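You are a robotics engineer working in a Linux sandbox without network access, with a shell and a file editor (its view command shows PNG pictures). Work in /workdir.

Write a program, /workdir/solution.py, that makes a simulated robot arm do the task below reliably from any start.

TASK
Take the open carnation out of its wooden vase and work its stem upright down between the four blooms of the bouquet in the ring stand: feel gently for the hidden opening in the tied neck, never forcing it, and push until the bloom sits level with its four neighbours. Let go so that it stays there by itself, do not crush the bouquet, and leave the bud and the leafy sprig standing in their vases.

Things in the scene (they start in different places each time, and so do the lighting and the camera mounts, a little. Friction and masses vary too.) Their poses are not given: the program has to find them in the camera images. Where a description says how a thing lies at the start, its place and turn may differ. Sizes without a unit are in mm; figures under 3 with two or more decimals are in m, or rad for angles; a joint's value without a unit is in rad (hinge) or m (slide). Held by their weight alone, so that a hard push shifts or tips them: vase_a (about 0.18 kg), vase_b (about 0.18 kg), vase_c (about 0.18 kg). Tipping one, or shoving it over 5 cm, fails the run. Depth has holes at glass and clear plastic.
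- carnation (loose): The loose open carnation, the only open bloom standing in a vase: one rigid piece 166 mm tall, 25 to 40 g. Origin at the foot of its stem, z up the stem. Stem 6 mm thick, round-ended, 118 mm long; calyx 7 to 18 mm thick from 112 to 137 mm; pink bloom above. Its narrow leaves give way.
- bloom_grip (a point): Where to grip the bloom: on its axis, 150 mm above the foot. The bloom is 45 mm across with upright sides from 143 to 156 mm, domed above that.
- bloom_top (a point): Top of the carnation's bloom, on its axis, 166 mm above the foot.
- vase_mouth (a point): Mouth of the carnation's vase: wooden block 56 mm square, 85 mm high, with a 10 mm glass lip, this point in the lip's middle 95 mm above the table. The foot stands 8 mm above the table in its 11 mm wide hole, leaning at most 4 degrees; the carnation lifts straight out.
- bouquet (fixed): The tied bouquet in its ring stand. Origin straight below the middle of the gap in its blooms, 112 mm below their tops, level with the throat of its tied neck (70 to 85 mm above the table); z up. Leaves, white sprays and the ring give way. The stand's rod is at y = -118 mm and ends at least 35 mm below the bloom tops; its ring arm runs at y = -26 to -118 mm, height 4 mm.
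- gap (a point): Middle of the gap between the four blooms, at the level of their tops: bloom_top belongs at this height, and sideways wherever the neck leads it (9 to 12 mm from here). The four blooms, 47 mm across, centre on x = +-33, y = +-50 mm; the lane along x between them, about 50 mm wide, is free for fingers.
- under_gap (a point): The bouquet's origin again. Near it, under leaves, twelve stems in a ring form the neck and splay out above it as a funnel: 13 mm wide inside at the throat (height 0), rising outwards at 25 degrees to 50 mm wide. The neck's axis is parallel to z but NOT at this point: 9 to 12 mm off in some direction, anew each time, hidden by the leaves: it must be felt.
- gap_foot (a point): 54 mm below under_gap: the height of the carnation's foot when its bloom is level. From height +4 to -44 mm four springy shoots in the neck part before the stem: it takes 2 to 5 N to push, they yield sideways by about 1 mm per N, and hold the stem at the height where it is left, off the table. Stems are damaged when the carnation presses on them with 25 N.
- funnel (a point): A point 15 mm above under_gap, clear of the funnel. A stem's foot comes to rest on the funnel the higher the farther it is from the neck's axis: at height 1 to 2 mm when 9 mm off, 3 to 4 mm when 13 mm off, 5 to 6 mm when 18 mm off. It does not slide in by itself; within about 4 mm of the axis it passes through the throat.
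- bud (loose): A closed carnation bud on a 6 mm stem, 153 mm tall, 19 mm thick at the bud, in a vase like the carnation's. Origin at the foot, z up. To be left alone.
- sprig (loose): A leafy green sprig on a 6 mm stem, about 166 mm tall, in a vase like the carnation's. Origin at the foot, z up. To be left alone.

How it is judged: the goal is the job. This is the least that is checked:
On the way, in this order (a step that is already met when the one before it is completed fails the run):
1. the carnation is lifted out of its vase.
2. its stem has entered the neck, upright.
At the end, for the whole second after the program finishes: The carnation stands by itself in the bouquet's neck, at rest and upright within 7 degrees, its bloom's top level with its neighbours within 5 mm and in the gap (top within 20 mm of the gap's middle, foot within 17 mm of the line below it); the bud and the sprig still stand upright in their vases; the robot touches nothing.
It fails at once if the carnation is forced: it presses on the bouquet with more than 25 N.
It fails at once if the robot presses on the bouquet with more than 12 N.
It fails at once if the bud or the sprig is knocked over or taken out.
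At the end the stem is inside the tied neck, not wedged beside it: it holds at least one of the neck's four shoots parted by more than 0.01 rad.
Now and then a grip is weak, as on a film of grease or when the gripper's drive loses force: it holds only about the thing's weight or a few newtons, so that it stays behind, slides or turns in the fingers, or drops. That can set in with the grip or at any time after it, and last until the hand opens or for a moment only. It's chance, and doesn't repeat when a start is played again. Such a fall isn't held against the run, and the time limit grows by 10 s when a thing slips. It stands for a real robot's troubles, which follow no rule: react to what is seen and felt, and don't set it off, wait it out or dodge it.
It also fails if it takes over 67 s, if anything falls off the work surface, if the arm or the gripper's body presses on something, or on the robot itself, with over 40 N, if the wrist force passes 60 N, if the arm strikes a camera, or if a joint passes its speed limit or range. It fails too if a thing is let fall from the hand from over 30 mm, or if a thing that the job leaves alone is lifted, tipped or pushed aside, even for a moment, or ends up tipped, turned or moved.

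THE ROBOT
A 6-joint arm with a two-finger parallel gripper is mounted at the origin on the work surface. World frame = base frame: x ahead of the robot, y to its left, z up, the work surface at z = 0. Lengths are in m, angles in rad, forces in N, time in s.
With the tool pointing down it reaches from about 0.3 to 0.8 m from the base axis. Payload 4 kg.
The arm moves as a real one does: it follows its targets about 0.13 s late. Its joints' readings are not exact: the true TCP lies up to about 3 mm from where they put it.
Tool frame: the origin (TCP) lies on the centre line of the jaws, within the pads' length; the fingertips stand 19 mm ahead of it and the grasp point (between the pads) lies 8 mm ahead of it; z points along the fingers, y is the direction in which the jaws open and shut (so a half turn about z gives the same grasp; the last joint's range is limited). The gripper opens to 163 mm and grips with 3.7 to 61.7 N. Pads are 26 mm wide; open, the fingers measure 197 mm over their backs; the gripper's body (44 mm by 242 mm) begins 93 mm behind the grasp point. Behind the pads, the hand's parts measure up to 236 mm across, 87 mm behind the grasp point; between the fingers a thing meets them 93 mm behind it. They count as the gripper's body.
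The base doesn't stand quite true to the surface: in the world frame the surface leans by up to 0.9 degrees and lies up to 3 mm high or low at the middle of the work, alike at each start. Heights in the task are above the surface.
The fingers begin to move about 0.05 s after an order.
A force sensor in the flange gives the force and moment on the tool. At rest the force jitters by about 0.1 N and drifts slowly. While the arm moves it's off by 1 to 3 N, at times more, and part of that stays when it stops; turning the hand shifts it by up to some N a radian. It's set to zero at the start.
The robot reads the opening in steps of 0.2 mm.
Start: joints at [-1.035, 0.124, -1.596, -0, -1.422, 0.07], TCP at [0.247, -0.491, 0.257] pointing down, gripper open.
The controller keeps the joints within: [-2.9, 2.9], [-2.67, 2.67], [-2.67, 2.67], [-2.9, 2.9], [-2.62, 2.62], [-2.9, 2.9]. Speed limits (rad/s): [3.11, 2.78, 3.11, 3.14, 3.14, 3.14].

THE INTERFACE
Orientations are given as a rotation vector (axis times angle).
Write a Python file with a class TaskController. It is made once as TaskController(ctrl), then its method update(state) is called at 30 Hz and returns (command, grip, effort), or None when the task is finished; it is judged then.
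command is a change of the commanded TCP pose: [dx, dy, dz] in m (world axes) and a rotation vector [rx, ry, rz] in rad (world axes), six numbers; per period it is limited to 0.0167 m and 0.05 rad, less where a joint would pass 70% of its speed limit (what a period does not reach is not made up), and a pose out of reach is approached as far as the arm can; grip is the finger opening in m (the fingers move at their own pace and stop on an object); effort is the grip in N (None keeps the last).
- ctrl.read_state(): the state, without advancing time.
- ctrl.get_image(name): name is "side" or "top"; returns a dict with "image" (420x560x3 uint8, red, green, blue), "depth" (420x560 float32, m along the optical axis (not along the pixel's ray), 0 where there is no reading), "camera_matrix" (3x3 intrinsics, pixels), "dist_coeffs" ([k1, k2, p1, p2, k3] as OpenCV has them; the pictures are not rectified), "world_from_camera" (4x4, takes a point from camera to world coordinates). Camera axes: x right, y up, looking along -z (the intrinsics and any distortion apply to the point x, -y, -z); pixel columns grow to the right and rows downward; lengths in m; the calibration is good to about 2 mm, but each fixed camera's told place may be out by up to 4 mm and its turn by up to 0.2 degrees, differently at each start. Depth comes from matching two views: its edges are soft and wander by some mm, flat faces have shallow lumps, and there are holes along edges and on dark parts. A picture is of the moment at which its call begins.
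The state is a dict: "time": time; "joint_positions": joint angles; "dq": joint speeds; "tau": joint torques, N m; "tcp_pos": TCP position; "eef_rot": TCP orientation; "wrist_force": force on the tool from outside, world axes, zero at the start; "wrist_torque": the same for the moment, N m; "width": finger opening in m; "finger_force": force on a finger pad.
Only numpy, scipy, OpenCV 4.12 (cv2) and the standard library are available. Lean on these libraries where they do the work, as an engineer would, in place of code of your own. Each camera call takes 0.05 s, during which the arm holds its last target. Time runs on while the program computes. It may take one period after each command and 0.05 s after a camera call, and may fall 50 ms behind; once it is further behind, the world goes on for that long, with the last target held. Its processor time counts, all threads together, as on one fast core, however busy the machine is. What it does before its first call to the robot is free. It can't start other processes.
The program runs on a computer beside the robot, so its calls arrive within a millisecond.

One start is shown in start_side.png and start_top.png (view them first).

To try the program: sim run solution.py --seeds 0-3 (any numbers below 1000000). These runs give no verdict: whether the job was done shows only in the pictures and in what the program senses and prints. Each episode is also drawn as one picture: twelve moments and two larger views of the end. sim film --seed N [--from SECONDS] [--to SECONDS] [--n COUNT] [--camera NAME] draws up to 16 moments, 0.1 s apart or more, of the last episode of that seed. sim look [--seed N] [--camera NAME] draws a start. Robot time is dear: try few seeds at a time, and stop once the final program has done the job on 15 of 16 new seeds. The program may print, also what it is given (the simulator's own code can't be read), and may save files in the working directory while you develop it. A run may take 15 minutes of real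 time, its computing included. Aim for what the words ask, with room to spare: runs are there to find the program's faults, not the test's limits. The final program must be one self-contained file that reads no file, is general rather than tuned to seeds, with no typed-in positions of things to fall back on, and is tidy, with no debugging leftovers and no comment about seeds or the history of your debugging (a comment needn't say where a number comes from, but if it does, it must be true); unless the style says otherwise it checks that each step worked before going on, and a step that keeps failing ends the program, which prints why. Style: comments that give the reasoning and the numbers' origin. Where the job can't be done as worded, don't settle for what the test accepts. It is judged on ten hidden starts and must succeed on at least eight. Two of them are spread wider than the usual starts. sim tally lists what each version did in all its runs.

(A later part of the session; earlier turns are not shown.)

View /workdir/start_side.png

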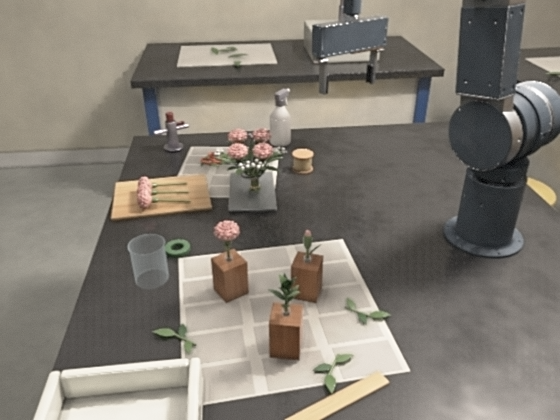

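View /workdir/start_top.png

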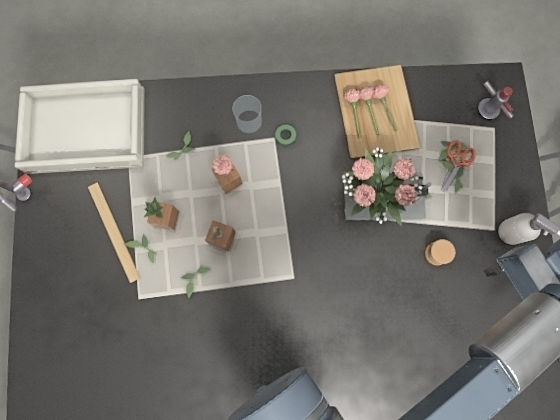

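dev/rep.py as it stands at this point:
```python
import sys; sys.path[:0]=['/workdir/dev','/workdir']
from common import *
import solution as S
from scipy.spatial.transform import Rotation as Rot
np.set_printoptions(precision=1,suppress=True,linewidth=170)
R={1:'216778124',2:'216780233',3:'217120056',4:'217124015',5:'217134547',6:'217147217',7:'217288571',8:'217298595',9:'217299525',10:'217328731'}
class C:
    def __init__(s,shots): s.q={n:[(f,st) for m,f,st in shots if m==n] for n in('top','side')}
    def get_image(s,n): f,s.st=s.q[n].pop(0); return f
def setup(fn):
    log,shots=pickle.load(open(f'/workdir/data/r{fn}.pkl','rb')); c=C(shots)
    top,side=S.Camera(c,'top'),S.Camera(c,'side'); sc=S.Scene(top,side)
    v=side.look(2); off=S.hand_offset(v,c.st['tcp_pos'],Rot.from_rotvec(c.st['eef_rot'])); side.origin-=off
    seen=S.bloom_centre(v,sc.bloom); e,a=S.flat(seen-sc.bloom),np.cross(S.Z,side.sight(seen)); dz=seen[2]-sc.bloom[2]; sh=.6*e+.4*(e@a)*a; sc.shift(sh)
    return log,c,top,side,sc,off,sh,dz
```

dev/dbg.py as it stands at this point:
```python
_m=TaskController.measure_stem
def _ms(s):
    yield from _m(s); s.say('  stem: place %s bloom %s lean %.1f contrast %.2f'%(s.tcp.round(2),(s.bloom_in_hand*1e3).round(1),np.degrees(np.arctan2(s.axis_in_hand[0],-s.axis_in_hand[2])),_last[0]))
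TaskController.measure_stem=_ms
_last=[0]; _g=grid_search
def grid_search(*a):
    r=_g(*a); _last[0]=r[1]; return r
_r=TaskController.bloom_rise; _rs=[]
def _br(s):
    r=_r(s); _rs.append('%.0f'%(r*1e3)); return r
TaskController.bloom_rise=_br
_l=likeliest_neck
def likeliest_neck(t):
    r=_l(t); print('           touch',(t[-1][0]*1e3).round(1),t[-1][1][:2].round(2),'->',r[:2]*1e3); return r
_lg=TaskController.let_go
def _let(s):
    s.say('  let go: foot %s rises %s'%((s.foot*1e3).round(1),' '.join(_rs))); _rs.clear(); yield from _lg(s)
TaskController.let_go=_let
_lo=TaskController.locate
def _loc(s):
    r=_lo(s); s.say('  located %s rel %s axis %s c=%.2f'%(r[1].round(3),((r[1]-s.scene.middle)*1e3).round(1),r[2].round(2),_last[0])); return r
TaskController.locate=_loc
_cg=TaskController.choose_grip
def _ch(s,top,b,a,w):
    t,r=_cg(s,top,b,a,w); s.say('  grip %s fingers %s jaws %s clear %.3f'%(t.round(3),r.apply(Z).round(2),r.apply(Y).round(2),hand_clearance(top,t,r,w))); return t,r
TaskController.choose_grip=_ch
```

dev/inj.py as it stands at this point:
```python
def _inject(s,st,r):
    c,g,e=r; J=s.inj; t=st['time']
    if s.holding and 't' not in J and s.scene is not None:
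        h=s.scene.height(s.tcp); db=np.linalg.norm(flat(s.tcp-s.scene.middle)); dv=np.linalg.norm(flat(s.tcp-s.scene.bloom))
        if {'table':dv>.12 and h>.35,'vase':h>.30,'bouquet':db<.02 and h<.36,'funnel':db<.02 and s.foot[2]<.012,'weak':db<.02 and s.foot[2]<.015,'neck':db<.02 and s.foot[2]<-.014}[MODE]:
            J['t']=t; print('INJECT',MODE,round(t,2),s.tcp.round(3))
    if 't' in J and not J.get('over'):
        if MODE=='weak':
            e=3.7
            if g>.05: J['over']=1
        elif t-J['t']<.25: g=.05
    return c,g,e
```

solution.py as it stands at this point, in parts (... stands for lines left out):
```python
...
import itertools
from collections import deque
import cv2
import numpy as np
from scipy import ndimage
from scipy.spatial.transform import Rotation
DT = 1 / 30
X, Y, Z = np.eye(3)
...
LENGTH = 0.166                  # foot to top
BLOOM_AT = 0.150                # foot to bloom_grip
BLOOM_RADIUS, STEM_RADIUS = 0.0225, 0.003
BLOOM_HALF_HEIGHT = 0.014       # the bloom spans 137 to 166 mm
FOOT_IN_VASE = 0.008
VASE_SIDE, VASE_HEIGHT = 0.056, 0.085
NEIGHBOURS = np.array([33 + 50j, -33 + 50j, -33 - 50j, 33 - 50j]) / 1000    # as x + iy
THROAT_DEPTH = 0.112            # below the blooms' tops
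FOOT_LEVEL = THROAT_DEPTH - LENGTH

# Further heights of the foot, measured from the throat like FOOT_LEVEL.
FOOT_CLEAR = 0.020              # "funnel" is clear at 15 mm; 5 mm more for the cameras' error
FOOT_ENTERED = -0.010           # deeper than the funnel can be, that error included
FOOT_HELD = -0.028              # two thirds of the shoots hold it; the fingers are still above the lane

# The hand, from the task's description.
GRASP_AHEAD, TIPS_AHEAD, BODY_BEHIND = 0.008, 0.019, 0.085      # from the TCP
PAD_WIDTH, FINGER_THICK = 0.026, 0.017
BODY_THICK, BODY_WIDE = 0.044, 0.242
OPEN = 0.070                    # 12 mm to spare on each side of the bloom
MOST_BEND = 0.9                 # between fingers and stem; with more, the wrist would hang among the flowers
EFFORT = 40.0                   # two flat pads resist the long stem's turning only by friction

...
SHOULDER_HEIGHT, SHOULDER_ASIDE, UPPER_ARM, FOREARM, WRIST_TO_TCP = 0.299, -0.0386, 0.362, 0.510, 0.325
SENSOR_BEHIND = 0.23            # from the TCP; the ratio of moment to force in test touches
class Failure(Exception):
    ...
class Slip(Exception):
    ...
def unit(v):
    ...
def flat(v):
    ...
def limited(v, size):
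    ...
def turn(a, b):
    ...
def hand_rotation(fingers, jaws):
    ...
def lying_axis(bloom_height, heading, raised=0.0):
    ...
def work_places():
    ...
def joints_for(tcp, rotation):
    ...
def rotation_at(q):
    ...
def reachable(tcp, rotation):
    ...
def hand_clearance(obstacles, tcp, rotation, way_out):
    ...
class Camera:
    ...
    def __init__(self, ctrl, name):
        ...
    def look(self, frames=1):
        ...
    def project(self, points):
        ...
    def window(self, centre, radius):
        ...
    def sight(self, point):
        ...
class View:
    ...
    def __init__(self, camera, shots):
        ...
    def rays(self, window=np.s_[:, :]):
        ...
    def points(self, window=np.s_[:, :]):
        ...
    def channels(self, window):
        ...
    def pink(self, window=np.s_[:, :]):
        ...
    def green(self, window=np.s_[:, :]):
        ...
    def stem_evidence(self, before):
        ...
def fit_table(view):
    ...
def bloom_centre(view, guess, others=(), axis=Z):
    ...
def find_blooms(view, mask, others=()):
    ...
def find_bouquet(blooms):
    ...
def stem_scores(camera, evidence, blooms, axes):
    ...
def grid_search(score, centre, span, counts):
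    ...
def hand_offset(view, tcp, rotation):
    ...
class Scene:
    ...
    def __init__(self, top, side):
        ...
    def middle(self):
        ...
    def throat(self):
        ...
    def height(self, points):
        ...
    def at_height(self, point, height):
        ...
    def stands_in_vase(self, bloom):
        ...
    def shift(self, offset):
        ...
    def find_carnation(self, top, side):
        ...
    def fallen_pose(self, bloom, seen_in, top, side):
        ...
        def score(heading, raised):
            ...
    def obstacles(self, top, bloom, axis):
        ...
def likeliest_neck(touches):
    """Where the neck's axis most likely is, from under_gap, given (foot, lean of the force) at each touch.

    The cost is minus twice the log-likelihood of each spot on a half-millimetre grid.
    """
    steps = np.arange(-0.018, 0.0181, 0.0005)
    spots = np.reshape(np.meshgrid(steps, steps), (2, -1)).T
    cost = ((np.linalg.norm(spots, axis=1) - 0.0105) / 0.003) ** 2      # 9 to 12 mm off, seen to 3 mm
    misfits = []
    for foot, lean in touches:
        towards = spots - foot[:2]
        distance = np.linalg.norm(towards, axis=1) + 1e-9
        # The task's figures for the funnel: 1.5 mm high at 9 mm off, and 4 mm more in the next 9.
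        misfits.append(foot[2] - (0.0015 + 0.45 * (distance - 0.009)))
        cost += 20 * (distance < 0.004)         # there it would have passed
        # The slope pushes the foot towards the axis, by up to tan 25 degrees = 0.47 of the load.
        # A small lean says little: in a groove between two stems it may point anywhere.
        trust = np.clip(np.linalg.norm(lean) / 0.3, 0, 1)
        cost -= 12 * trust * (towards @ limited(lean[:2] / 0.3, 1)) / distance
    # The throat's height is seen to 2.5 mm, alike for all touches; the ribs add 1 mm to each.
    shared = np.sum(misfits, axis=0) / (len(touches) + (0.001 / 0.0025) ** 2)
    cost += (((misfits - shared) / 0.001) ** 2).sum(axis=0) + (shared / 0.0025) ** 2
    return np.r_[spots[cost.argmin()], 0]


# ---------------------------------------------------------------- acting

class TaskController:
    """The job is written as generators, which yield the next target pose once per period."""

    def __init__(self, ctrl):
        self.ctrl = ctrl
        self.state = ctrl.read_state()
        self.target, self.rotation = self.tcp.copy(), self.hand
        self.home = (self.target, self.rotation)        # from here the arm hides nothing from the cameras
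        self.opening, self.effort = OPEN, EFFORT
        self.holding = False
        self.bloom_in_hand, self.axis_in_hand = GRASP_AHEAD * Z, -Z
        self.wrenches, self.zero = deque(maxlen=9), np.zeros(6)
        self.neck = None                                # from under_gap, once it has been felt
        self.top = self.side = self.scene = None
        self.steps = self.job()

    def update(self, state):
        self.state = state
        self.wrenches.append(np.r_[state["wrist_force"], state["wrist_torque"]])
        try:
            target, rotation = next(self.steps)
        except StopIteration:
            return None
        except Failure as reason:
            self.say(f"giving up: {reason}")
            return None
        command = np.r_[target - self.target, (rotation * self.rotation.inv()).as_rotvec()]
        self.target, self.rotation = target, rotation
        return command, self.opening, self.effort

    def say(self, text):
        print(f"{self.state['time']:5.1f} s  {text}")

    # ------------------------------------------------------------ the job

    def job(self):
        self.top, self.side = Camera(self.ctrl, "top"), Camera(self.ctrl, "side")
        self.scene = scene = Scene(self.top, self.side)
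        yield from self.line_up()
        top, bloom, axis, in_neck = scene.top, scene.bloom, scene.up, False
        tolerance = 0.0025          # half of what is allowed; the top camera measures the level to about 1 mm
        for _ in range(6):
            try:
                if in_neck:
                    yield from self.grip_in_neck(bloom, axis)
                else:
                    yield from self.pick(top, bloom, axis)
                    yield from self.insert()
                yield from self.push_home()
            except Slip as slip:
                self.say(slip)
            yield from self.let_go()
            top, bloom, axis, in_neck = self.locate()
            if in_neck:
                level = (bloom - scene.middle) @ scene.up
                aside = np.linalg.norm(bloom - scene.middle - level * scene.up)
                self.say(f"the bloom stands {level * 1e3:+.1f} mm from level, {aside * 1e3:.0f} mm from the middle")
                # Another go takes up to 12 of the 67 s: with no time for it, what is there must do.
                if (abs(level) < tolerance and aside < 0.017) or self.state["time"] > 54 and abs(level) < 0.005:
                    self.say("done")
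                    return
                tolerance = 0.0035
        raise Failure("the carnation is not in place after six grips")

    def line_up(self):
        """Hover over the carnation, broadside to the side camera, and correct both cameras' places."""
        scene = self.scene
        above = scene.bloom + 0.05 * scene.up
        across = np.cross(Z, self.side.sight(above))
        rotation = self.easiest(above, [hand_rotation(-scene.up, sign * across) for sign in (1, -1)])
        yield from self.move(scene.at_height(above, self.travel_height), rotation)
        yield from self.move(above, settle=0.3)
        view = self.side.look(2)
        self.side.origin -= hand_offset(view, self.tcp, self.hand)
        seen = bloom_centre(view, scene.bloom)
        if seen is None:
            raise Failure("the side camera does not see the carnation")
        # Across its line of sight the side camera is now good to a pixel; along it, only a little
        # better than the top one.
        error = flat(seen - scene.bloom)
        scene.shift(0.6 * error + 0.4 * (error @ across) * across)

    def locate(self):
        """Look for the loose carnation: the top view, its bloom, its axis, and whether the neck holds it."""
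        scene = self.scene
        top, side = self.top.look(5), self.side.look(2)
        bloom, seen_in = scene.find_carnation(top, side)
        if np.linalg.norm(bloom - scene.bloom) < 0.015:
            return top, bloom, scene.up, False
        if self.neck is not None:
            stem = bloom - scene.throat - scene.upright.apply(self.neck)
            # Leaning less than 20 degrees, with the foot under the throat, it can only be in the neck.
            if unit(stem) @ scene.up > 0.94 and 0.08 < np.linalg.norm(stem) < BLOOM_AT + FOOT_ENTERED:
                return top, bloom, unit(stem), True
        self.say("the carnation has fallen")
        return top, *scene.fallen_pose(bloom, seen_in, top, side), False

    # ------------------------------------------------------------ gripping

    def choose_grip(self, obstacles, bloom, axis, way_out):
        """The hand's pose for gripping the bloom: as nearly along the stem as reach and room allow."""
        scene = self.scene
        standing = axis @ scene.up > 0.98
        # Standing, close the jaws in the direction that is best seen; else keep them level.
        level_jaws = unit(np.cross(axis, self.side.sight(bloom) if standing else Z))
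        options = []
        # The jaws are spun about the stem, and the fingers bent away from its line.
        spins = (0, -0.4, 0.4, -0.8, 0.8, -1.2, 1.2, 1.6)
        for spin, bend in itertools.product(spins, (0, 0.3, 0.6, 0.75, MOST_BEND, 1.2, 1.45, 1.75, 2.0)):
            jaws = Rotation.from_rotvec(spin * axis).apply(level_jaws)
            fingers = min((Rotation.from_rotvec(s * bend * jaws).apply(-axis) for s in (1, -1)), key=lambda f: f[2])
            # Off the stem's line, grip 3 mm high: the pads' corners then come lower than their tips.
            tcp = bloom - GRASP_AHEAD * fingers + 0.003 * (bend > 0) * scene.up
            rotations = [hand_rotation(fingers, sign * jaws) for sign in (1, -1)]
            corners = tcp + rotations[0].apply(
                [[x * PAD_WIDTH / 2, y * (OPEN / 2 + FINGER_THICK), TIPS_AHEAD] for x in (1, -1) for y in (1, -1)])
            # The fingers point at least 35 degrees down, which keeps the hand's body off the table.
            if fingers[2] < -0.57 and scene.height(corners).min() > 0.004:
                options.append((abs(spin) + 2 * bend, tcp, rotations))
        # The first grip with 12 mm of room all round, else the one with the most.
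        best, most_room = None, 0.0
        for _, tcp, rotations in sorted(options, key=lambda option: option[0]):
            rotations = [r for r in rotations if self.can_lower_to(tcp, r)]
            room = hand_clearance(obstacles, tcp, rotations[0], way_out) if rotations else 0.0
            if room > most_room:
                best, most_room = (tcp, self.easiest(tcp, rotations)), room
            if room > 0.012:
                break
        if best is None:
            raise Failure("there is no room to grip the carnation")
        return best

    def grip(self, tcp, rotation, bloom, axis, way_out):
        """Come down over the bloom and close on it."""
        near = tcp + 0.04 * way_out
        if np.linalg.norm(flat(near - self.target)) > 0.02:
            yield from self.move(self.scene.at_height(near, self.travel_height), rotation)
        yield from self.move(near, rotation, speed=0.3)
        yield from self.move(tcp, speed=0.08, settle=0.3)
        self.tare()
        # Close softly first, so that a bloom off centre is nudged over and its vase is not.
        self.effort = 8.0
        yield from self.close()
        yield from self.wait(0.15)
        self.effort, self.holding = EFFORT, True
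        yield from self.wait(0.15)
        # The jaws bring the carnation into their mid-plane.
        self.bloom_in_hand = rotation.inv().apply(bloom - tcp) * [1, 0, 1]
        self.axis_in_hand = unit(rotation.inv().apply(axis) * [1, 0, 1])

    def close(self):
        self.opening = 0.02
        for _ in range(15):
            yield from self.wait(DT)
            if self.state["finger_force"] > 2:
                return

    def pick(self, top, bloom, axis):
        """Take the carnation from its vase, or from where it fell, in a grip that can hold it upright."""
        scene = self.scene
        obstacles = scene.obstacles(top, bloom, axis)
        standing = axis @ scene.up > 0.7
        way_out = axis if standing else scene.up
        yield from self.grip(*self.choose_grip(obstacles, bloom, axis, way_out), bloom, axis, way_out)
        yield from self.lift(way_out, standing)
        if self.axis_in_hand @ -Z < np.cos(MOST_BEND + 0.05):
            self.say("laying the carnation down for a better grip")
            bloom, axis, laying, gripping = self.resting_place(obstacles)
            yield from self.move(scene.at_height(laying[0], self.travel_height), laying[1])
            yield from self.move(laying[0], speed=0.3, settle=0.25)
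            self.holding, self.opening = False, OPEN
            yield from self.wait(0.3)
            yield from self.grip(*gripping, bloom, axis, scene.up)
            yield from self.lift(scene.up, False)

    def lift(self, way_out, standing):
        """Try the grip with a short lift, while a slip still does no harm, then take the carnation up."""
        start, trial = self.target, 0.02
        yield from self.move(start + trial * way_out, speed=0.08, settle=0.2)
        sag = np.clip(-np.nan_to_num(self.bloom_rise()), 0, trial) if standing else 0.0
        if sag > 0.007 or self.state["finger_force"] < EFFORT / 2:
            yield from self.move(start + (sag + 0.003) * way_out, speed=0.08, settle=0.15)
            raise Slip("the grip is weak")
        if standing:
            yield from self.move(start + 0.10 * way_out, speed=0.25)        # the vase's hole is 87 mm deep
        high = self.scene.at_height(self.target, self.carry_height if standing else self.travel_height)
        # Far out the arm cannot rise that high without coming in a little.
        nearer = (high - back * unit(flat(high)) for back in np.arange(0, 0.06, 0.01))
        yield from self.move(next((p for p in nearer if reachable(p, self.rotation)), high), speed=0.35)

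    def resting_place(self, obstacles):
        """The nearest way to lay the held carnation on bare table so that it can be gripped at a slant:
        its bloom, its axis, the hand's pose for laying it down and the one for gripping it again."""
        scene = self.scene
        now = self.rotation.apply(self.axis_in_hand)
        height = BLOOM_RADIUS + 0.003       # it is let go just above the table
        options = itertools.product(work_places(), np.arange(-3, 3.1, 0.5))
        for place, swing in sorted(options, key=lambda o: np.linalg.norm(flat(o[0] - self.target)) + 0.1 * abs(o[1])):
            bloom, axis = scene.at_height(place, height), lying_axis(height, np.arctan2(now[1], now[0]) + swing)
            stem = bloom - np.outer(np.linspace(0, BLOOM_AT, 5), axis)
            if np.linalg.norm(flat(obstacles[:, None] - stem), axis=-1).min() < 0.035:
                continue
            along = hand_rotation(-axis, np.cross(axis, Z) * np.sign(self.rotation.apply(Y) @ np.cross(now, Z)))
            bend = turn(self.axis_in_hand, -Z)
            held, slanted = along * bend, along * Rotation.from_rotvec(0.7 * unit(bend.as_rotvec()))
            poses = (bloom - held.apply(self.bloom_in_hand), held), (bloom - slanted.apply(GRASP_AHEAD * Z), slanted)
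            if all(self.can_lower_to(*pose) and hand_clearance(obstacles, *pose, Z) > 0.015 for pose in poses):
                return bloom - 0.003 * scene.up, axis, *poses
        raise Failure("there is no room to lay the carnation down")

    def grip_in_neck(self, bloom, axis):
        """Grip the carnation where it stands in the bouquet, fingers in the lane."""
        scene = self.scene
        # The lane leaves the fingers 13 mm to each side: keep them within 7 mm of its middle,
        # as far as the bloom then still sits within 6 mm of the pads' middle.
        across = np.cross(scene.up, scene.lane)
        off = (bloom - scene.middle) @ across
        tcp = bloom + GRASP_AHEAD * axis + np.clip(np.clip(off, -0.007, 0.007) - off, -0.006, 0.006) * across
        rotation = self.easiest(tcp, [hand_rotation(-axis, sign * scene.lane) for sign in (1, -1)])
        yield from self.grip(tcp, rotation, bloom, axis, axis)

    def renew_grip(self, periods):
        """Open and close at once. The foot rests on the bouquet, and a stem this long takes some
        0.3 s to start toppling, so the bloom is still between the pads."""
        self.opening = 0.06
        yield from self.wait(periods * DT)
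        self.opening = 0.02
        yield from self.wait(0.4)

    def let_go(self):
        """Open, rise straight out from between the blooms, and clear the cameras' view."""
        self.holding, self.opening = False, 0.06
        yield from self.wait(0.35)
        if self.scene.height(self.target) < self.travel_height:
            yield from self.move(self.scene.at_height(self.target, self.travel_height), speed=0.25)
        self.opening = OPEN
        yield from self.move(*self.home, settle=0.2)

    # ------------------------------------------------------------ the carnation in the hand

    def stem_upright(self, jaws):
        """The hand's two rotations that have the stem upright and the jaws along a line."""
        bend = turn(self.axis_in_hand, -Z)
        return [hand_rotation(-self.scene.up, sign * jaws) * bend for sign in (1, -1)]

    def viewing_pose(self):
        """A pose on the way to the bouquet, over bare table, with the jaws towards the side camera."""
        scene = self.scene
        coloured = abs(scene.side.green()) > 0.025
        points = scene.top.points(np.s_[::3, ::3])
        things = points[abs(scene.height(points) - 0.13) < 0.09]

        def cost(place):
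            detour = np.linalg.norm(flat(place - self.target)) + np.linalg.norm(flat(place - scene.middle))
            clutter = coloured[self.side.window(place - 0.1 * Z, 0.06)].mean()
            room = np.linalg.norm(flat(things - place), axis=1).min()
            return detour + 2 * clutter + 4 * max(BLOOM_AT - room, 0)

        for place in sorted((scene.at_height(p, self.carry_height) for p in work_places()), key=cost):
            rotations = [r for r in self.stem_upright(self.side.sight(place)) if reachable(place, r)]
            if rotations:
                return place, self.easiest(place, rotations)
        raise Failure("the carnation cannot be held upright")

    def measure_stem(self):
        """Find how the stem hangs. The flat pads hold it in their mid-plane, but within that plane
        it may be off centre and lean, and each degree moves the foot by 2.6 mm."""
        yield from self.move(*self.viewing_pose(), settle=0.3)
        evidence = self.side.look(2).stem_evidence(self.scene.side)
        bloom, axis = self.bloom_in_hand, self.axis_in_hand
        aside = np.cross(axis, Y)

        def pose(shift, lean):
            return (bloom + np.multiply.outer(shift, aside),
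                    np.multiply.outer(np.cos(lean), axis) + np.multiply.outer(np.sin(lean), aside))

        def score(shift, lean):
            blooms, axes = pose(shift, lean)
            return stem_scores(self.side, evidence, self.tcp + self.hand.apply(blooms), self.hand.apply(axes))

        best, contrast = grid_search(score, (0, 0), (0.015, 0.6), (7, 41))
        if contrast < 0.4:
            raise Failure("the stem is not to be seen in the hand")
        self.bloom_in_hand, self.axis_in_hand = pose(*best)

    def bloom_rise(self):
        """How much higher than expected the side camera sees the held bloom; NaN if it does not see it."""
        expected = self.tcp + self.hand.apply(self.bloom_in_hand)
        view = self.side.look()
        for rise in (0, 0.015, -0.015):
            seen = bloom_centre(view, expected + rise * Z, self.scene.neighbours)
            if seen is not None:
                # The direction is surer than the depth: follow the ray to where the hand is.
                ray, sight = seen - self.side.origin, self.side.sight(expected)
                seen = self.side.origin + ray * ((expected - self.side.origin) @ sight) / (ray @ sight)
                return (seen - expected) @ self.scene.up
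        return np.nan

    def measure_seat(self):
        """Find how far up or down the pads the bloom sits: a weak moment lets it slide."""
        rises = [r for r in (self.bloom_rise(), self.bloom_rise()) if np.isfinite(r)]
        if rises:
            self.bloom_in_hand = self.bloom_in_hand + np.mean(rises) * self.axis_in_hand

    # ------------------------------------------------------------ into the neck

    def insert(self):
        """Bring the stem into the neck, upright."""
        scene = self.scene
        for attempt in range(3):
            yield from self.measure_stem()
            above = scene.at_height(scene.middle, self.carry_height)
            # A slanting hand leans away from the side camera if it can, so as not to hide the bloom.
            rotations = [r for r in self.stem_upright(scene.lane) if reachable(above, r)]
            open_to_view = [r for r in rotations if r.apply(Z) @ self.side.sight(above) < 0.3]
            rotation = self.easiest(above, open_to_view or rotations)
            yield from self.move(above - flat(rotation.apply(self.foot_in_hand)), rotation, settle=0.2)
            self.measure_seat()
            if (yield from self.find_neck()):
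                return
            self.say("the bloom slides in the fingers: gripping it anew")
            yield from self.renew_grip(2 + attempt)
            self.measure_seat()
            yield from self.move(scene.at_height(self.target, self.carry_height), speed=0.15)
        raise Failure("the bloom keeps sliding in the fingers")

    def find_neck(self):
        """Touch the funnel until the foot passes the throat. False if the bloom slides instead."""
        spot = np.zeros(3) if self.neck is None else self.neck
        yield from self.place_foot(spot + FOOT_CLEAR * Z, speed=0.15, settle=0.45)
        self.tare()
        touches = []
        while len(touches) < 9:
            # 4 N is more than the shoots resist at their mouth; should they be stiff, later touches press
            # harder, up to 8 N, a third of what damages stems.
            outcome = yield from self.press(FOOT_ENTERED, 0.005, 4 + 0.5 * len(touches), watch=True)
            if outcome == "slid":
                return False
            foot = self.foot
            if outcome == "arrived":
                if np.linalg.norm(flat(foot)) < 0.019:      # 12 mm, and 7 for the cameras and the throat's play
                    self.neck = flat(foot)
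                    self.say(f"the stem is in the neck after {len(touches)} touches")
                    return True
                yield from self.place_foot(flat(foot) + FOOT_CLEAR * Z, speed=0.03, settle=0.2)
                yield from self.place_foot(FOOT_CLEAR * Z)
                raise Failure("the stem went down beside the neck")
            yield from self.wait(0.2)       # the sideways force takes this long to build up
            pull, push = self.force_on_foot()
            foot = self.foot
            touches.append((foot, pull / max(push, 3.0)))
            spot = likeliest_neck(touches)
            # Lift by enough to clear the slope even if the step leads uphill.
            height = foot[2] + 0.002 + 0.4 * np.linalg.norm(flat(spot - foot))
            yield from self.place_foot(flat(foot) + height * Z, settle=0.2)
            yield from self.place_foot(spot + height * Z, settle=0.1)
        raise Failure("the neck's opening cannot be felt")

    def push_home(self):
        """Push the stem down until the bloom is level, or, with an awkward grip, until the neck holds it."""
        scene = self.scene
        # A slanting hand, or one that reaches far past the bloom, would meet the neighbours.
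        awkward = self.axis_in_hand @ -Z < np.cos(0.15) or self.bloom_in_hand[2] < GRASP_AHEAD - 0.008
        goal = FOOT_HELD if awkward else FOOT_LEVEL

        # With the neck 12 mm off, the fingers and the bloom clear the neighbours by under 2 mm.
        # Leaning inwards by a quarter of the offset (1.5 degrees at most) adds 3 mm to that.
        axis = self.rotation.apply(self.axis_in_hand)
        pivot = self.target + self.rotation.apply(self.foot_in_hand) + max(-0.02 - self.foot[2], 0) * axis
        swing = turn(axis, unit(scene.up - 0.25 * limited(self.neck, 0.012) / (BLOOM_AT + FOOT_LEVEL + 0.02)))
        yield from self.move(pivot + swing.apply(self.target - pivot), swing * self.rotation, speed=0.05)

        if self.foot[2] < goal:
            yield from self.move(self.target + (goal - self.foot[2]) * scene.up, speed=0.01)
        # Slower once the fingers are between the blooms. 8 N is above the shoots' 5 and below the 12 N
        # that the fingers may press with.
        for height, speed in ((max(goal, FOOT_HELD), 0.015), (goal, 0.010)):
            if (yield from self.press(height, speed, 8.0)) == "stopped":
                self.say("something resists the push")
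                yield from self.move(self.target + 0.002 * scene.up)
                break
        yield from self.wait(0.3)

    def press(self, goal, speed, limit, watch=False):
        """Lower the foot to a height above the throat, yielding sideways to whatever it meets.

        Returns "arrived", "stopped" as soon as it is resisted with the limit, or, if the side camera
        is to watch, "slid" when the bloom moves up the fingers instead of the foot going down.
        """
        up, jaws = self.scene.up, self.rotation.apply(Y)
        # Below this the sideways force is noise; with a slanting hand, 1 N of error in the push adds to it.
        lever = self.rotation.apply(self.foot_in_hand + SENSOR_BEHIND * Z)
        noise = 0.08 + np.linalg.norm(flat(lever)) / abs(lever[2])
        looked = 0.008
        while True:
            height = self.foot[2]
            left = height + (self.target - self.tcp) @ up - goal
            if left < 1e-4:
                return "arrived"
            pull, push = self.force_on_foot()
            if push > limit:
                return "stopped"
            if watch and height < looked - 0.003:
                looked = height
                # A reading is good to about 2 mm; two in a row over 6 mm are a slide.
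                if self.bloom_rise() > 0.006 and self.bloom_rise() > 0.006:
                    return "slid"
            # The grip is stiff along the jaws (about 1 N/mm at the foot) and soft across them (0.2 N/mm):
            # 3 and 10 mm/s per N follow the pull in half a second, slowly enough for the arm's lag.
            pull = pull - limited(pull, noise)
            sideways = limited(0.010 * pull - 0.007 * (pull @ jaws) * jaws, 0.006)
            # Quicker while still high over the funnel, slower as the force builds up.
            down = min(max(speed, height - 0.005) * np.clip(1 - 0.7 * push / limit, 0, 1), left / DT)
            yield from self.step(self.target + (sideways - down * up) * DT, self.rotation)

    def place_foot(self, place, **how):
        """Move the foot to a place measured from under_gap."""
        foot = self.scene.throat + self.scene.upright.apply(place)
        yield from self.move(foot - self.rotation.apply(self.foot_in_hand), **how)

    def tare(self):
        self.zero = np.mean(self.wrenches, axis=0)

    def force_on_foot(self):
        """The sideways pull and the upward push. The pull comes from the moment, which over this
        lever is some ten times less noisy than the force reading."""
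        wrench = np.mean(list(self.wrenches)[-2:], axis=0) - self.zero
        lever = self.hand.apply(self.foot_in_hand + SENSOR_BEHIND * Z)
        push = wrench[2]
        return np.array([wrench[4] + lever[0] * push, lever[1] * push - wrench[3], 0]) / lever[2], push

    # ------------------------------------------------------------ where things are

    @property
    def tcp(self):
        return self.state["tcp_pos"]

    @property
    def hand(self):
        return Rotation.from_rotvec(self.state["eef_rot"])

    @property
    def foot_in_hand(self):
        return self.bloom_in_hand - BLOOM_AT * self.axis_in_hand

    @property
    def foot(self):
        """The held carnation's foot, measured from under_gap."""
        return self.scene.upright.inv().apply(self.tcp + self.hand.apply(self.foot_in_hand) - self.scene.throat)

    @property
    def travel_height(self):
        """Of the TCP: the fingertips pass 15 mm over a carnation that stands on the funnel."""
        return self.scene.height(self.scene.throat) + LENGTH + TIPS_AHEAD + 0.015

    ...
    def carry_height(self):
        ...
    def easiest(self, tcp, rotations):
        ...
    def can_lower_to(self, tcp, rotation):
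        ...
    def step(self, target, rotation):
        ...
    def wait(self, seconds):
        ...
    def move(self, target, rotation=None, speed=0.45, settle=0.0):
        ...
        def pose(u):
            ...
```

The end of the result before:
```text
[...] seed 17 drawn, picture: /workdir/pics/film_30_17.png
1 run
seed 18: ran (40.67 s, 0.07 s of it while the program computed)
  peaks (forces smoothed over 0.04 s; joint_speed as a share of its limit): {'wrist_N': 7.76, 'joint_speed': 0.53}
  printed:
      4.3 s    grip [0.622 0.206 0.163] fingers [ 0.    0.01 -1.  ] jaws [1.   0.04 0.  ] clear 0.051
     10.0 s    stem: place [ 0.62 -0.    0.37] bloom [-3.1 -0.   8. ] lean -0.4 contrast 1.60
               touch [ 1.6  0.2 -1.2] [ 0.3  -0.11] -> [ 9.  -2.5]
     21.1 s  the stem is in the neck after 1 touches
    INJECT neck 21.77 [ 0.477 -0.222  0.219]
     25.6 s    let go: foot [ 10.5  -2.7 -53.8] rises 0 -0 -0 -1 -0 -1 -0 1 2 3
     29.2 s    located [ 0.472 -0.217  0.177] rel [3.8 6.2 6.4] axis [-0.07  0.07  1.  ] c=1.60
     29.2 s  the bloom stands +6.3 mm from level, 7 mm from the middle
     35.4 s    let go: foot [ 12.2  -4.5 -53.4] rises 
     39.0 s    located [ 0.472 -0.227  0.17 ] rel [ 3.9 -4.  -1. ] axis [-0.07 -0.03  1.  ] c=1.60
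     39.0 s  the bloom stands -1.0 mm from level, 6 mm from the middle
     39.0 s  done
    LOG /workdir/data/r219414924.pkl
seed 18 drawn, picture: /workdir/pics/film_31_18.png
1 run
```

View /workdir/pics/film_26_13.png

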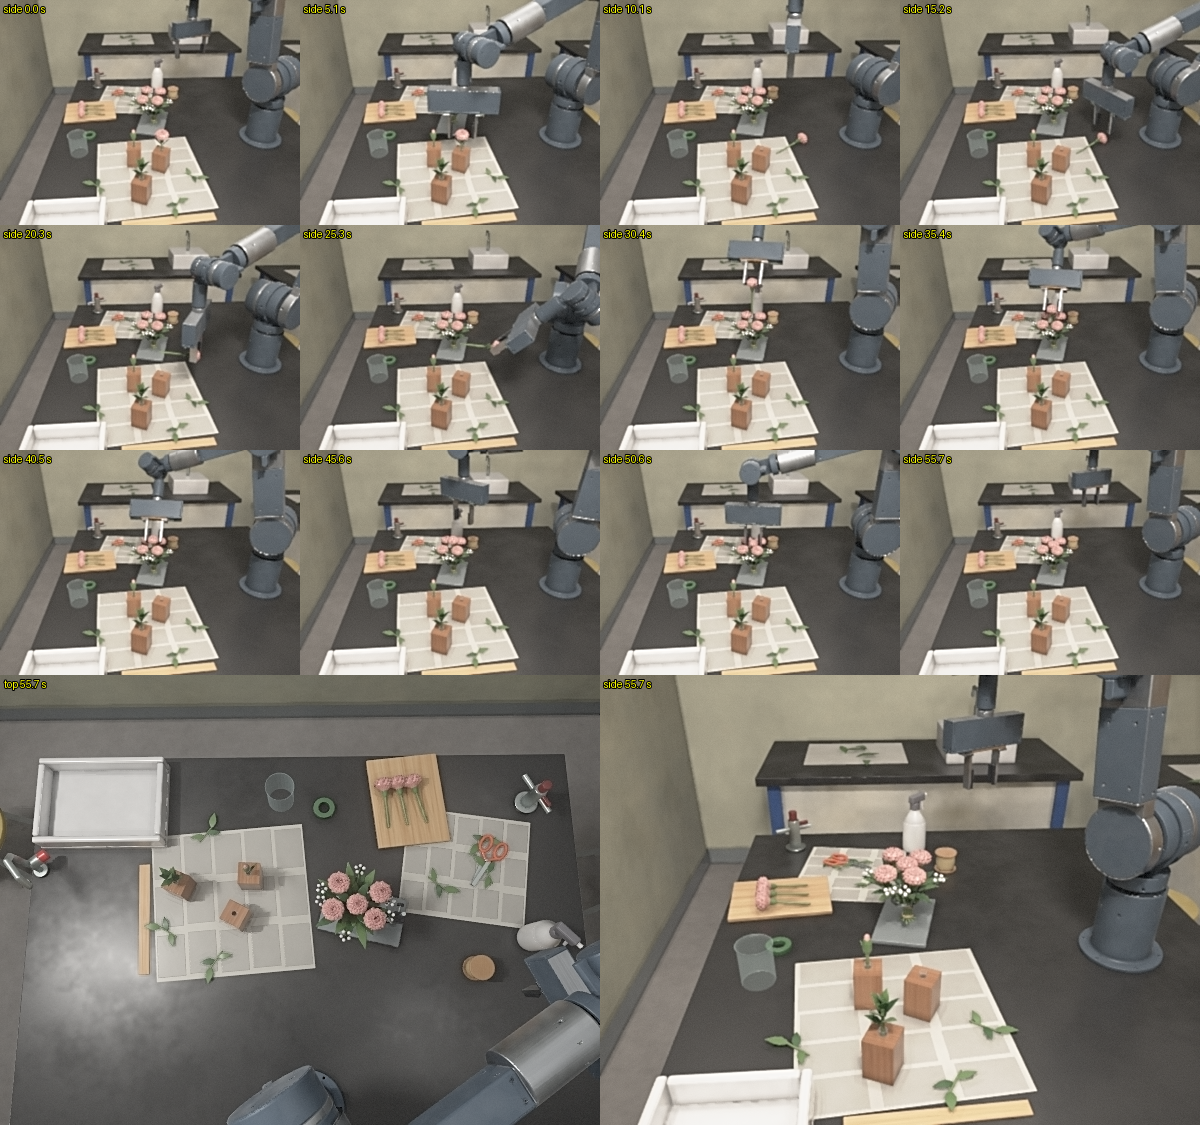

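```bash
cd /workdir/dev; cat > t4.py <<'E'
from rep import *
for fn in '217930692 217931843 217961116 217942787 218037708 218030042 218545187 219094038 219251110 219414924'.split():
    log,c,top,side,sc,off,sh,dz=setup(fn)
    v=side.look(); st=c.st; H=Rot.from_rotvec(st['eef_rot']); e=st['tcp_pos']+H.apply([0,0,.008]); a=np.cross(S.Z,side.sight(e))
    b=S.bloom_centre(v,e); 
    w=side.window(e,.03); pk=v.pink(w); r=S.unit(v.rays(w)[pk].mean(0)); bp=side.origin+r*np.linalg.norm(e-side.origin)
    out='off %s trial: bloom %.1f pinkonly %.1f body %.1f'%(off[:2]*1e3,(b-e)@a*1e3,(bp-e)@a*1e3,S.hand_offset(v,st['tcp_pos'],H)@a*1e3)
    while c.q['side']:
        v=side.look(); st=c.st
        if np.linalg.norm(S.flat(st['tcp_pos']-sc.middle))<.02 and st['tcp_pos'][2]>.34 and st['width']<.05:
            H=Rot.from_rotvec(st['eef_rot']); e=st['tcp_pos']+H.apply([0,0,.008]); a=np.cross(S.Z,side.sight(e)); ev=v.stem_evidence(sc.side)
            def score(s,l): return S.stem_scores(side,ev,e+np.outer(s,a),sc.up+np.outer(l,a))
            (s,l),q=S.grid_search(score,(0,0),(.01,.1),(9,21)); out+=' | bouquet: stem shift %.1f lean %.1f foot %.1f'%(s*1e3,np.degrees(l),(s-.15*l)*1e3); break
    print(out, a)
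E
python3 t4.py
```

```text
off [-0.2 -0.4] trial: bloom -1.7 pinkonly -1.8 body -1.3 | bouquet: stem shift -1.9 lean 0.8 foot -3.9 [ 1. -0.  0.]
off [-2.5 -5. ] trial: bloom -0.1 pinkonly -0.2 body 0.5 | bouquet: stem shift -1.9 lean -0.7 foot -0.2 [ 1.  -0.1  0. ]
off [ 5.1 -2.9] trial: bloom -0.7 pinkonly -1.1 body -0.6 | bouquet: stem shift -0.4 lean 1.6 foot -4.6 [ 1.  -0.2  0. ]
off [ 0.6 -2. ] trial: bloom 0.2 pinkonly 0.3 body 0.3 | bouquet: stem shift 3.4 lean 1.7 foot -1.0 [ 1.  -0.1  0. ]
off [-1.2 -2.8] trial: bloom -0.2 pinkonly 0.5 body 0.0 [ 1.  -0.1  0. ]
off [2.4 0.6] trial: bloom -2.1 pinkonly -1.4 body -0.3 [ 1.  -0.2  0. ]
off [-0.2 -0.4] trial: bloom -1.7 pinkonly -1.8 body -1.3 | bouquet: stem shift -1.6 lean 0.9 foot -3.8 [ 1. -0.  0.]
off [ 0.9 -3.5] trial: bloom 0.6 pinkonly 0.9 body 1.0 | bouquet: stem shift -0.4 lean -0.2 foot 0.3 [ 1.  -0.1  0. ]
off [ 0.7 -1.4] trial: bloom 0.1 pinkonly -0.3 body -1.0 | bouquet: stem shift 0.0 lean -2.5 foot 6.6 [ 1. -0.  0.]
off [ 1.3 -0.1] trial: bloom -1.6 pinkonly -1.7 body -0.2 | bouquet: stem shift 1.6 lean 0.6 foot 0.0 [ 1.  -0.1  0. ]
```

```bash
cd /workdir; python3 - <<'E'
s=open('solution.py').read()
def rep(a,b):
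    global s
    assert s.count(a)==1,(s.count(a),a); s=s.replace(a,b)
def span(a,b,new):
    global s
    i=s.index(a); j=s.index(b,i); s=s[:i]+new+s[j:]
rep("FOOT_HELD = -0.028 ","SHOOTS_MIDDLE = -0.020          # they reach from +4 to -44 mm; the stem tilts about this height\nFOOT_HELD = -0.028 ")
span("    def job(self):","    def line_up(self):",'''    def job(self):
        self.top, self.side = Camera(self.ctrl, "top"), Camera(self.ctrl, "side")
        self.scene = scene = Scene(self.top, self.side)
        yield from self.line_up()
        top, bloom, axis, in_neck = scene.top, scene.bloom, scene.up, False
        for _ in range(6):
            try:
                if in_neck:
                    yield from self.grip_in_neck(bloom, axis)
                else:
                    yield from self.pick(top, bloom, axis)
                    yield from self.insert()
                # Otherwise the neck holds the stem part of the way in, for a better grip to finish.
                if self.fits_lane:
                    yield from self.push_home()
            except Slip as slip:
                self.say(slip)
            yield from self.let_go()
            top, bloom, axis, in_neck = self.locate()
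            if in_neck and self.in_place(bloom, axis):
                self.say("done")
                return
        raise Failure("the carnation is not in place after six grips")

    def in_place(self, bloom, axis):
        """Whether the carnation stands well inside the task's 5 mm, 20 mm and 7 degrees."""
        scene = self.scene
        level = (bloom - scene.middle) @ scene.up
        aside = np.linalg.norm(bloom - scene.middle - level * scene.up)
        lean = np.degrees(np.arccos(min(axis @ scene.up, 1)))
        self.say(f"the bloom is {level * 1e3:+.1f} mm from level, {aside * 1e3:.0f} mm from the middle, "
                 f"and leans about {lean:.0f} degrees")
        # The margins cover the measurement's error (some 1 mm and 1.5 degrees). Another go takes up to
        # 12 of the 67 s: with no time left for one, the task's own limits decide.
        limits = (0.003, 0.017, 5) if self.state["time"] < 54 else (0.005, 0.020, 7)
        return np.all(np.array([abs(level), aside, lean]) < limits)

''')
span("            stem = bloom - scene.throat -","        self.say(\"the carnation has fallen\")",'''            stem = bloom - scene.throat - scene.upright.apply(self.neck + SHOOTS_MIDDLE * Z)
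            foot = SHOOTS_MIDDLE + np.linalg.norm(stem) - BLOOM_AT
            # Leaning less than 20 degrees, with the foot under the throat, it can only be in the neck.
            if unit(stem) @ scene.up > 0.94 and FOOT_LEVEL - 0.025 < foot < 0:
                return top, bloom, unit(stem), True
''')
rep('''        self.axis_in_hand = unit(rotation.inv().apply(axis) * [1, 0, 1])
''','''        self.axis_in_hand = unit(rotation.inv().apply(axis) * [1, 0, 1])
        self.renewals = 0
''')
rep("        # The jaws bring the carnation into their mid-plane.\n","        # The jaws bring the carnation into their mid-plane, or nearly.\n")
rep('''        self.wrenches, self.zero =''','''        self.renewals = 0                               # of the present grip
        self.wrenches, self.zero =''')
span("    def renew_grip(","    def let_go(",'''    def renew_grip(self):
        """Open and close at once, a little wider each time it is needed. The foot rests on the bouquet,
        and in a tenth or two of a second a stem this long hardly starts to topple."""
        if self.renewals == 3:
            raise Failure("the bloom keeps sliding in the fingers")
        self.say("the bloom slides in the fingers: gripping it anew")
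        self.opening = 0.06
        yield from self.wait((2 + self.renewals) * DT)
        self.opening = 0.02
        self.renewals += 1
        yield from self.wait(0.4)
        self.measure_seat()

''')
rep('''"""A pose on the way to the bouquet, over bare table, with the jaws towards the side camera."""''','''"""A pose on the way to the bouquet, over bare table, a quarter turn from the one over the bouquet."""''')
rep("self.stem_upright(self.side.sight(place))","self.stem_upright(np.cross(scene.up, scene.lane))")
span("    def measure_stem(self):","    def bloom_rise(self):",'''    def measure_stem(self):
        """Find how the upright stem hangs, across the side camera's line of sight; False if it is not seen.

        The bloom may be off centre, the stem leans as it did in the vase, and each degree moves the foot
        by 2.6 mm.
        """
        evidence = self.side.look(2).stem_evidence(self.scene.side)
        bloom, axis = self.bloom_in_hand, self.axis_in_hand
        aside = unit(np.cross(axis, self.hand.inv().apply(self.side.sight(self.tcp))))

        def pose(shift, lean):
            return (bloom + np.multiply.outer(shift, aside),
                    np.multiply.outer(np.cos(lean), axis) + np.multiply.outer(np.sin(lean), aside))

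        def score(shift, lean):
            blooms, axes = pose(shift, lean)
            # Of two lines that fit alike, take the one that needs the smaller shift.
            return stem_scores(self.side, evidence, self.tcp + self.hand.apply(blooms), self.hand.apply(axes)) \\
                - (shift / 0.025) ** 2

        best, contrast = grid_search(score, (0, 0), (0.012, 0.6), (7, 41))
        seen = contrast > 0.4       # stems in sample pictures scored over 1
        if seen:
            self.bloom_in_hand, self.axis_in_hand = pose(*best)
        return seen

''')
span("    def insert(self):","    def place_foot(",'''    def insert(self):
        """Bring the stem into the neck, upright, until the neck holds it."""
        scene = self.scene
        above = scene.at_height(scene.middle, self.carry_height)
        for _ in range(3):
            yield from self.move(*self.viewing_pose(), settle=0.3)
            if not self.measure_stem():
                continue
            # A slanting hand leans away from the side camera if it can, so as not to hide the bloom.
            rotations = [r for r in self.stem_upright(scene.lane) if reachable(above, r)]
            open_to_view = [r for r in rotations if r.apply(Z) @ self.side.sight(above) < 0.3]
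            rotation = self.easiest(above, open_to_view or rotations)
            yield from self.move(above - flat(rotation.apply(self.foot_in_hand)), rotation, settle=0.3)
            if not self.measure_stem():
                continue
            self.measure_seat()
            if (yield from self.find_neck()):
                return
            self.say("the neck was not found: drawing the stem out to measure it again")
            yield from self.move(self.target + (FOOT_CLEAR - self.foot[2]) * scene.up, speed=0.04)
            yield from self.move(scene.at_height(self.target, self.carry_height), speed=0.15)
        raise Failure("three times the stem was not seen in the hand or did not find the neck")

    def find_neck(self):
        """Touch the funnel until the foot passes the throat, and go on into the shoots; False if it does not."""
        spot = np.zeros(3) if self.neck is None else self.neck
        upright = turn(self.rotation.apply(self.axis_in_hand), self.scene.up) * self.rotation
        yield from self.place_foot(spot + FOOT_CLEAR * Z, upright, speed=0.15, settle=0.45)
        self.tare()
        touches = []
        while len(touches) < 8:
            # 4 N is more than the shoots resist at their mouth. Should they be stiff, later touches press
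            # harder, but never with a third of what damages stems.
            outcome = yield from self.press(FOOT_HELD, 4 + 0.5 * len(touches), watch=True)
            if outcome == "slid":
                yield from self.renew_grip()
                touches = []        # the foot's place in the hand has changed
                continue
            if outcome == "arrived" or self.foot[2] < FOOT_ENTERED:
                # The neck is at most 12 mm off; 7 mm more is for the cameras' error and the throat's play.
                entered = outcome == "arrived" and np.linalg.norm(flat(self.foot)) < 0.019
                if entered:
                    self.note_neck()
                    self.say(f"the stem is in the neck; touches on the funnel: {len(touches)}")
                return entered
            yield from self.wait(0.2)       # the sideways force takes this long to build up
            foot, (pull, push) = self.foot, self.force_on_foot()
            touches.append((foot, pull / max(push, 3.0)))
            spot = likeliest_neck(touches)
            # Step with the foot lifted, by enough to clear the slope even if the step leads uphill.
            height = foot[2] + 0.002 + 0.4 * np.linalg.norm(flat(spot - foot))
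            yield from self.place_foot(flat(foot) + height * Z, self.rotation, settle=0.2)
            yield from self.place_foot(spot + height * Z, self.rotation, settle=0.1)
        return False

    def note_neck(self):
        """Remember the neck's place: midway between where it is felt and 10.5 mm off in that direction."""
        felt = self.scene.upright.inv().apply(self.pivot - self.scene.throat)
        self.neck = (flat(felt) + 0.0105 * unit(flat(felt))) / 2

    def push_home(self):
        """Push the stem down the neck until the bloom is level, or draw it up if it is too deep."""
        scene = self.scene
        # With the neck 12 mm off, the fingers and the bloom clear the neighbours by under 2 mm.
        # Leaning inwards by a quarter of the offset (1.5 degrees) adds 3 mm to that.
        leaning = unit(scene.up - 0.25 * limited(self.neck, 0.012) / (BLOOM_AT + FOOT_LEVEL - SHOOTS_MIDDLE))
        swing, pivot = turn(self.rotation.apply(self.axis_in_hand), leaning), self.pivot
        yield from self.move(pivot + swing.apply(self.target - pivot), swing * self.rotation, speed=0.05, settle=0.15)
        if self.foot[2] < FOOT_LEVEL:
            yield from self.move(self.target + (FOOT_LEVEL - self.foot[2]) * scene.up, speed=0.01)
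        elif (yield from self.press(FOOT_LEVEL, PUSH_LIMIT)) == "stopped":
            self.say("something resists the push")
            yield from self.move(self.target + 0.002 * scene.up)
        yield from self.wait(0.3)

    def press(self, goal, touch, watch=False):
        """Lower the foot to a height above the throat, yielding sideways to whatever it meets.

        Returns "arrived"; or "stopped" as soon as the funnel resists with the force of a touch, or anything
        deeper with PUSH_LIMIT; or, if the side camera is to watch, "slid" when the bloom moves up the
        fingers instead of the foot going down.
        """
        up, jaws = self.scene.up, self.rotation.apply(Y)
        # Below this the sideways force is noise; with a slanting hand, 1 N of error in the push adds to it.
        lever = self.rotation.apply(self.foot_in_hand + SENSOR_BEHIND * Z)
        noise = 0.08 + np.linalg.norm(flat(lever)) / abs(lever[2])
        next_look = 0.005
        while True:
            height = self.foot[2]
            left = height + (self.target - self.tcp) @ up - goal
            if left < 1e-4:
                return "arrived"
            pull, push = self.force_on_foot()
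            limit = touch if height > FOOT_ENTERED else PUSH_LIMIT
            if push > limit:
                return "stopped"
            if watch and height < next_look:
                next_look = height - 0.004
                # A reading is good to about 2 mm, so two in a row over 6 mm are a slide. Lower down the
                # neighbours hide the bloom's underside, and it seems up to 8 mm higher than it is.
                most = 0.006 + 0.35 * max(FOOT_ENTERED - height, 0)
                if self.bloom_rise() > most and self.bloom_rise() > most:
                    return "slid"
            # The grip is stiff along the jaws (about 1 N/mm at the foot) and soft across them (0.2 N/mm):
            # 3 and 10 mm/s per N follow the pull in half a second, slowly enough for the arm's lag.
            pull = pull - limited(pull, noise)
            sideways = limited(0.010 * pull - 0.007 * (pull @ jaws) * jaws, 0.006)
            # The arm goes on for 0.13 s after a touch: 5 mm/s where the funnel may be, 10 mm/s with the
            # fingers between the blooms, else 15 mm/s, and slower as the force builds up.
            speed = np.interp(height, [FOOT_HELD - 0.003, FOOT_HELD, FOOT_ENTERED - 0.002, -0.006, 0.009, FOOT_CLEAR],
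                              [0.010, 0.015, 0.015, 0.005, 0.005, 0.015])
            down = min(speed * min(1 - 0.7 * push / limit, 1), left / DT)
            yield from self.step(self.target + (sideways - down * up) * DT, self.rotation)

''')
span("    def place_foot(","    def tare(",'''    def place_foot(self, place, rotation, **how):
        """Move the foot to a place measured from under_gap."""
        foot = self.scene.throat + self.scene.upright.apply(place)
        yield from self.move(foot - rotation.apply(self.foot_in_hand), rotation, **how)

''')
rep('''    @property
    def travel_height(self):''','''    @property
    def pivot(self):
        """The point of the held stem that is in the middle of the shoots."""
        return self.tcp + self.hand.apply(self.foot_in_hand + (SHOOTS_MIDDLE - self.foot[2]) * self.axis_in_hand)

    @property
    def fits_lane(self):
        """Whether the fingers can go down between the neighbours: not if they slant by over 0.15 rad,
        reach 8 mm too far past the bloom, or sit unknown after a slide."""
        return self.axis_in_hand @ -Z > np.cos(0.15) and self.bloom_in_hand[2] > GRASP_AHEAD - 0.008 and not self.renewals

    @property
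    def travel_height(self):''')
rep("\n# The hand, from","PUSH_LIMIT = 8.0                # above the shoots' 5 N, below the 12 N that the fingers may press with\n\n# The hand, from")
rep('''        self.holding, self.opening = False, 0.06
        yield from self.wait(0.35)''','''        yield from self.wait(0.15 * self.holding)      # let the arm catch up first
        self.holding, self.opening = False, 0.06
        yield from self.wait(0.35)''') if False else None
rep('''                if self.fits_lane:
                    yield from self.push_home()
''','''                if self.fits_lane:
                    yield from self.push_home()
                yield from self.wait(0.3)       # for the arm to come to rest
''')
rep('''            yield from self.move(self.target + 0.002 * scene.up)
        yield from self.wait(0.3)
''','''            yield from self.move(self.target + 0.002 * scene.up)
            return
        self.note_neck()
''')
open('solution.py','w').write(s)
d=open('dev/dbg.py').read()
d=d.replace("yield from _m(s); s.say(","r=_m(s); s.say(").replace("_last[0]))\nTaskController.measure_stem","_last[0])+' ylean %.1f'%np.degrees(s.axis_in_hand[1])); return r\nTaskController.measure_stem")
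open('dev/dbg.py','w').write(d)
i=open('dev/inj.py').read()
i=i.replace("""            e=3.7
            if g>.05: J['over']=1""","""            J['w']=J.get('w',.0446)+np.clip((st['finger_force']-.5)*2e-5,-2e-5,2e-4)
            if g>.05: J['over']=1
            else: g=J['w']; e=3.7""")
open('dev/inj.py','w').write(i)
E
. dev/fn.sh; mk weak; sim run dev/run.py --seeds 17
```

```text
seed 17: stopped at 67.00 s: out of time (67.0 s, 0.22 s of it while the program computed)
  peaks (forces smoothed over 0.04 s; joint_speed as a share of its limit): {'wrist_N': 8.26, 'joint_speed': 0.5}
  printed:
      3.9 s    grip [0.473 0.136 0.173] fingers [ 0.    0.01 -1.  ] jaws [ 0.99 -0.15  0.  ] clear 0.068
      9.6 s    stem: place [ 0.42 -0.05  0.38] bloom [-0.6 -0.   8. ] lean 0.8 contrast 1.97 ylean 0.0
     11.7 s    stem: place [ 0.58 -0.22  0.37] bloom [-0.7 -1.   8. ] lean 0.8 contrast 0.99 ylean -0.4
    INJECT weak 14.05 [ 0.582 -0.215  0.257]
     20.2 s  the stem is in the neck; touches on the funnel: 0
     23.3 s    let go: foot [ -0.1  -0.6 -53.8] rises -1 -4 -3 nan nan nan nan nan nan nan nan
     25.9 s  the carnation has fallen
     25.9 s    located [0.627 0.013 0.03 ] rel [  42.6  226.3 -146.5] axis [-0.43 -0.89  0.14] c=0.82
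     25.9 s    grip [0.626 0.011 0.041] fingers [ 0.1   0.2  -0.97] jaws [ 0.9  -0.44  0.  ] clear 0.036
     32.9 s  laying the carnation down for a better grip
     41.6 s    stem: place [ 0.42 -0.05  0.38] bloom [-0.5  0.1  9.1] lean -40.9 contrast 1.68 ylean -0.0
     43.8 s    stem: place [ 0.58 -0.22  0.38] bloom [-0.5  0.1  9.1] lean -40.6 contrast 1.11 ylean 2.1
               touch [ 1.  -5.3  0.6] [-0.12 -0.06] -> [-5.5 -9. ]
               touch [-4.8 -9.3  2.7] [ 0.34 -0.12] -> [  2.  -10.5]
               touch [  2.9 -10.3  -1.7] [ 0.54 -0.16] -> [  7. -11.]
     58.1 s  the stem is in the neck; touches on the funnel: 3
     58.4 s    let go: foot [  7.7 -10.7 -27.9] rises -17 -17 -0 -1 0 -1 -0 -1 0 1 1 1 1 1
     60.9 s    located [ 0.604 -0.209  0.204] rel [20.   4.3 27.8] axis [0.09 0.09 0.99] c=1.11
     60.9 s  the bloom is +27.7 mm from level, 21 mm from the middle, and leans about 8 degrees
    LOG /workdir/data/r219727561.pkl
seed 17 drawn, picture: /workdir/pics/film_32_17.png
1 run
```

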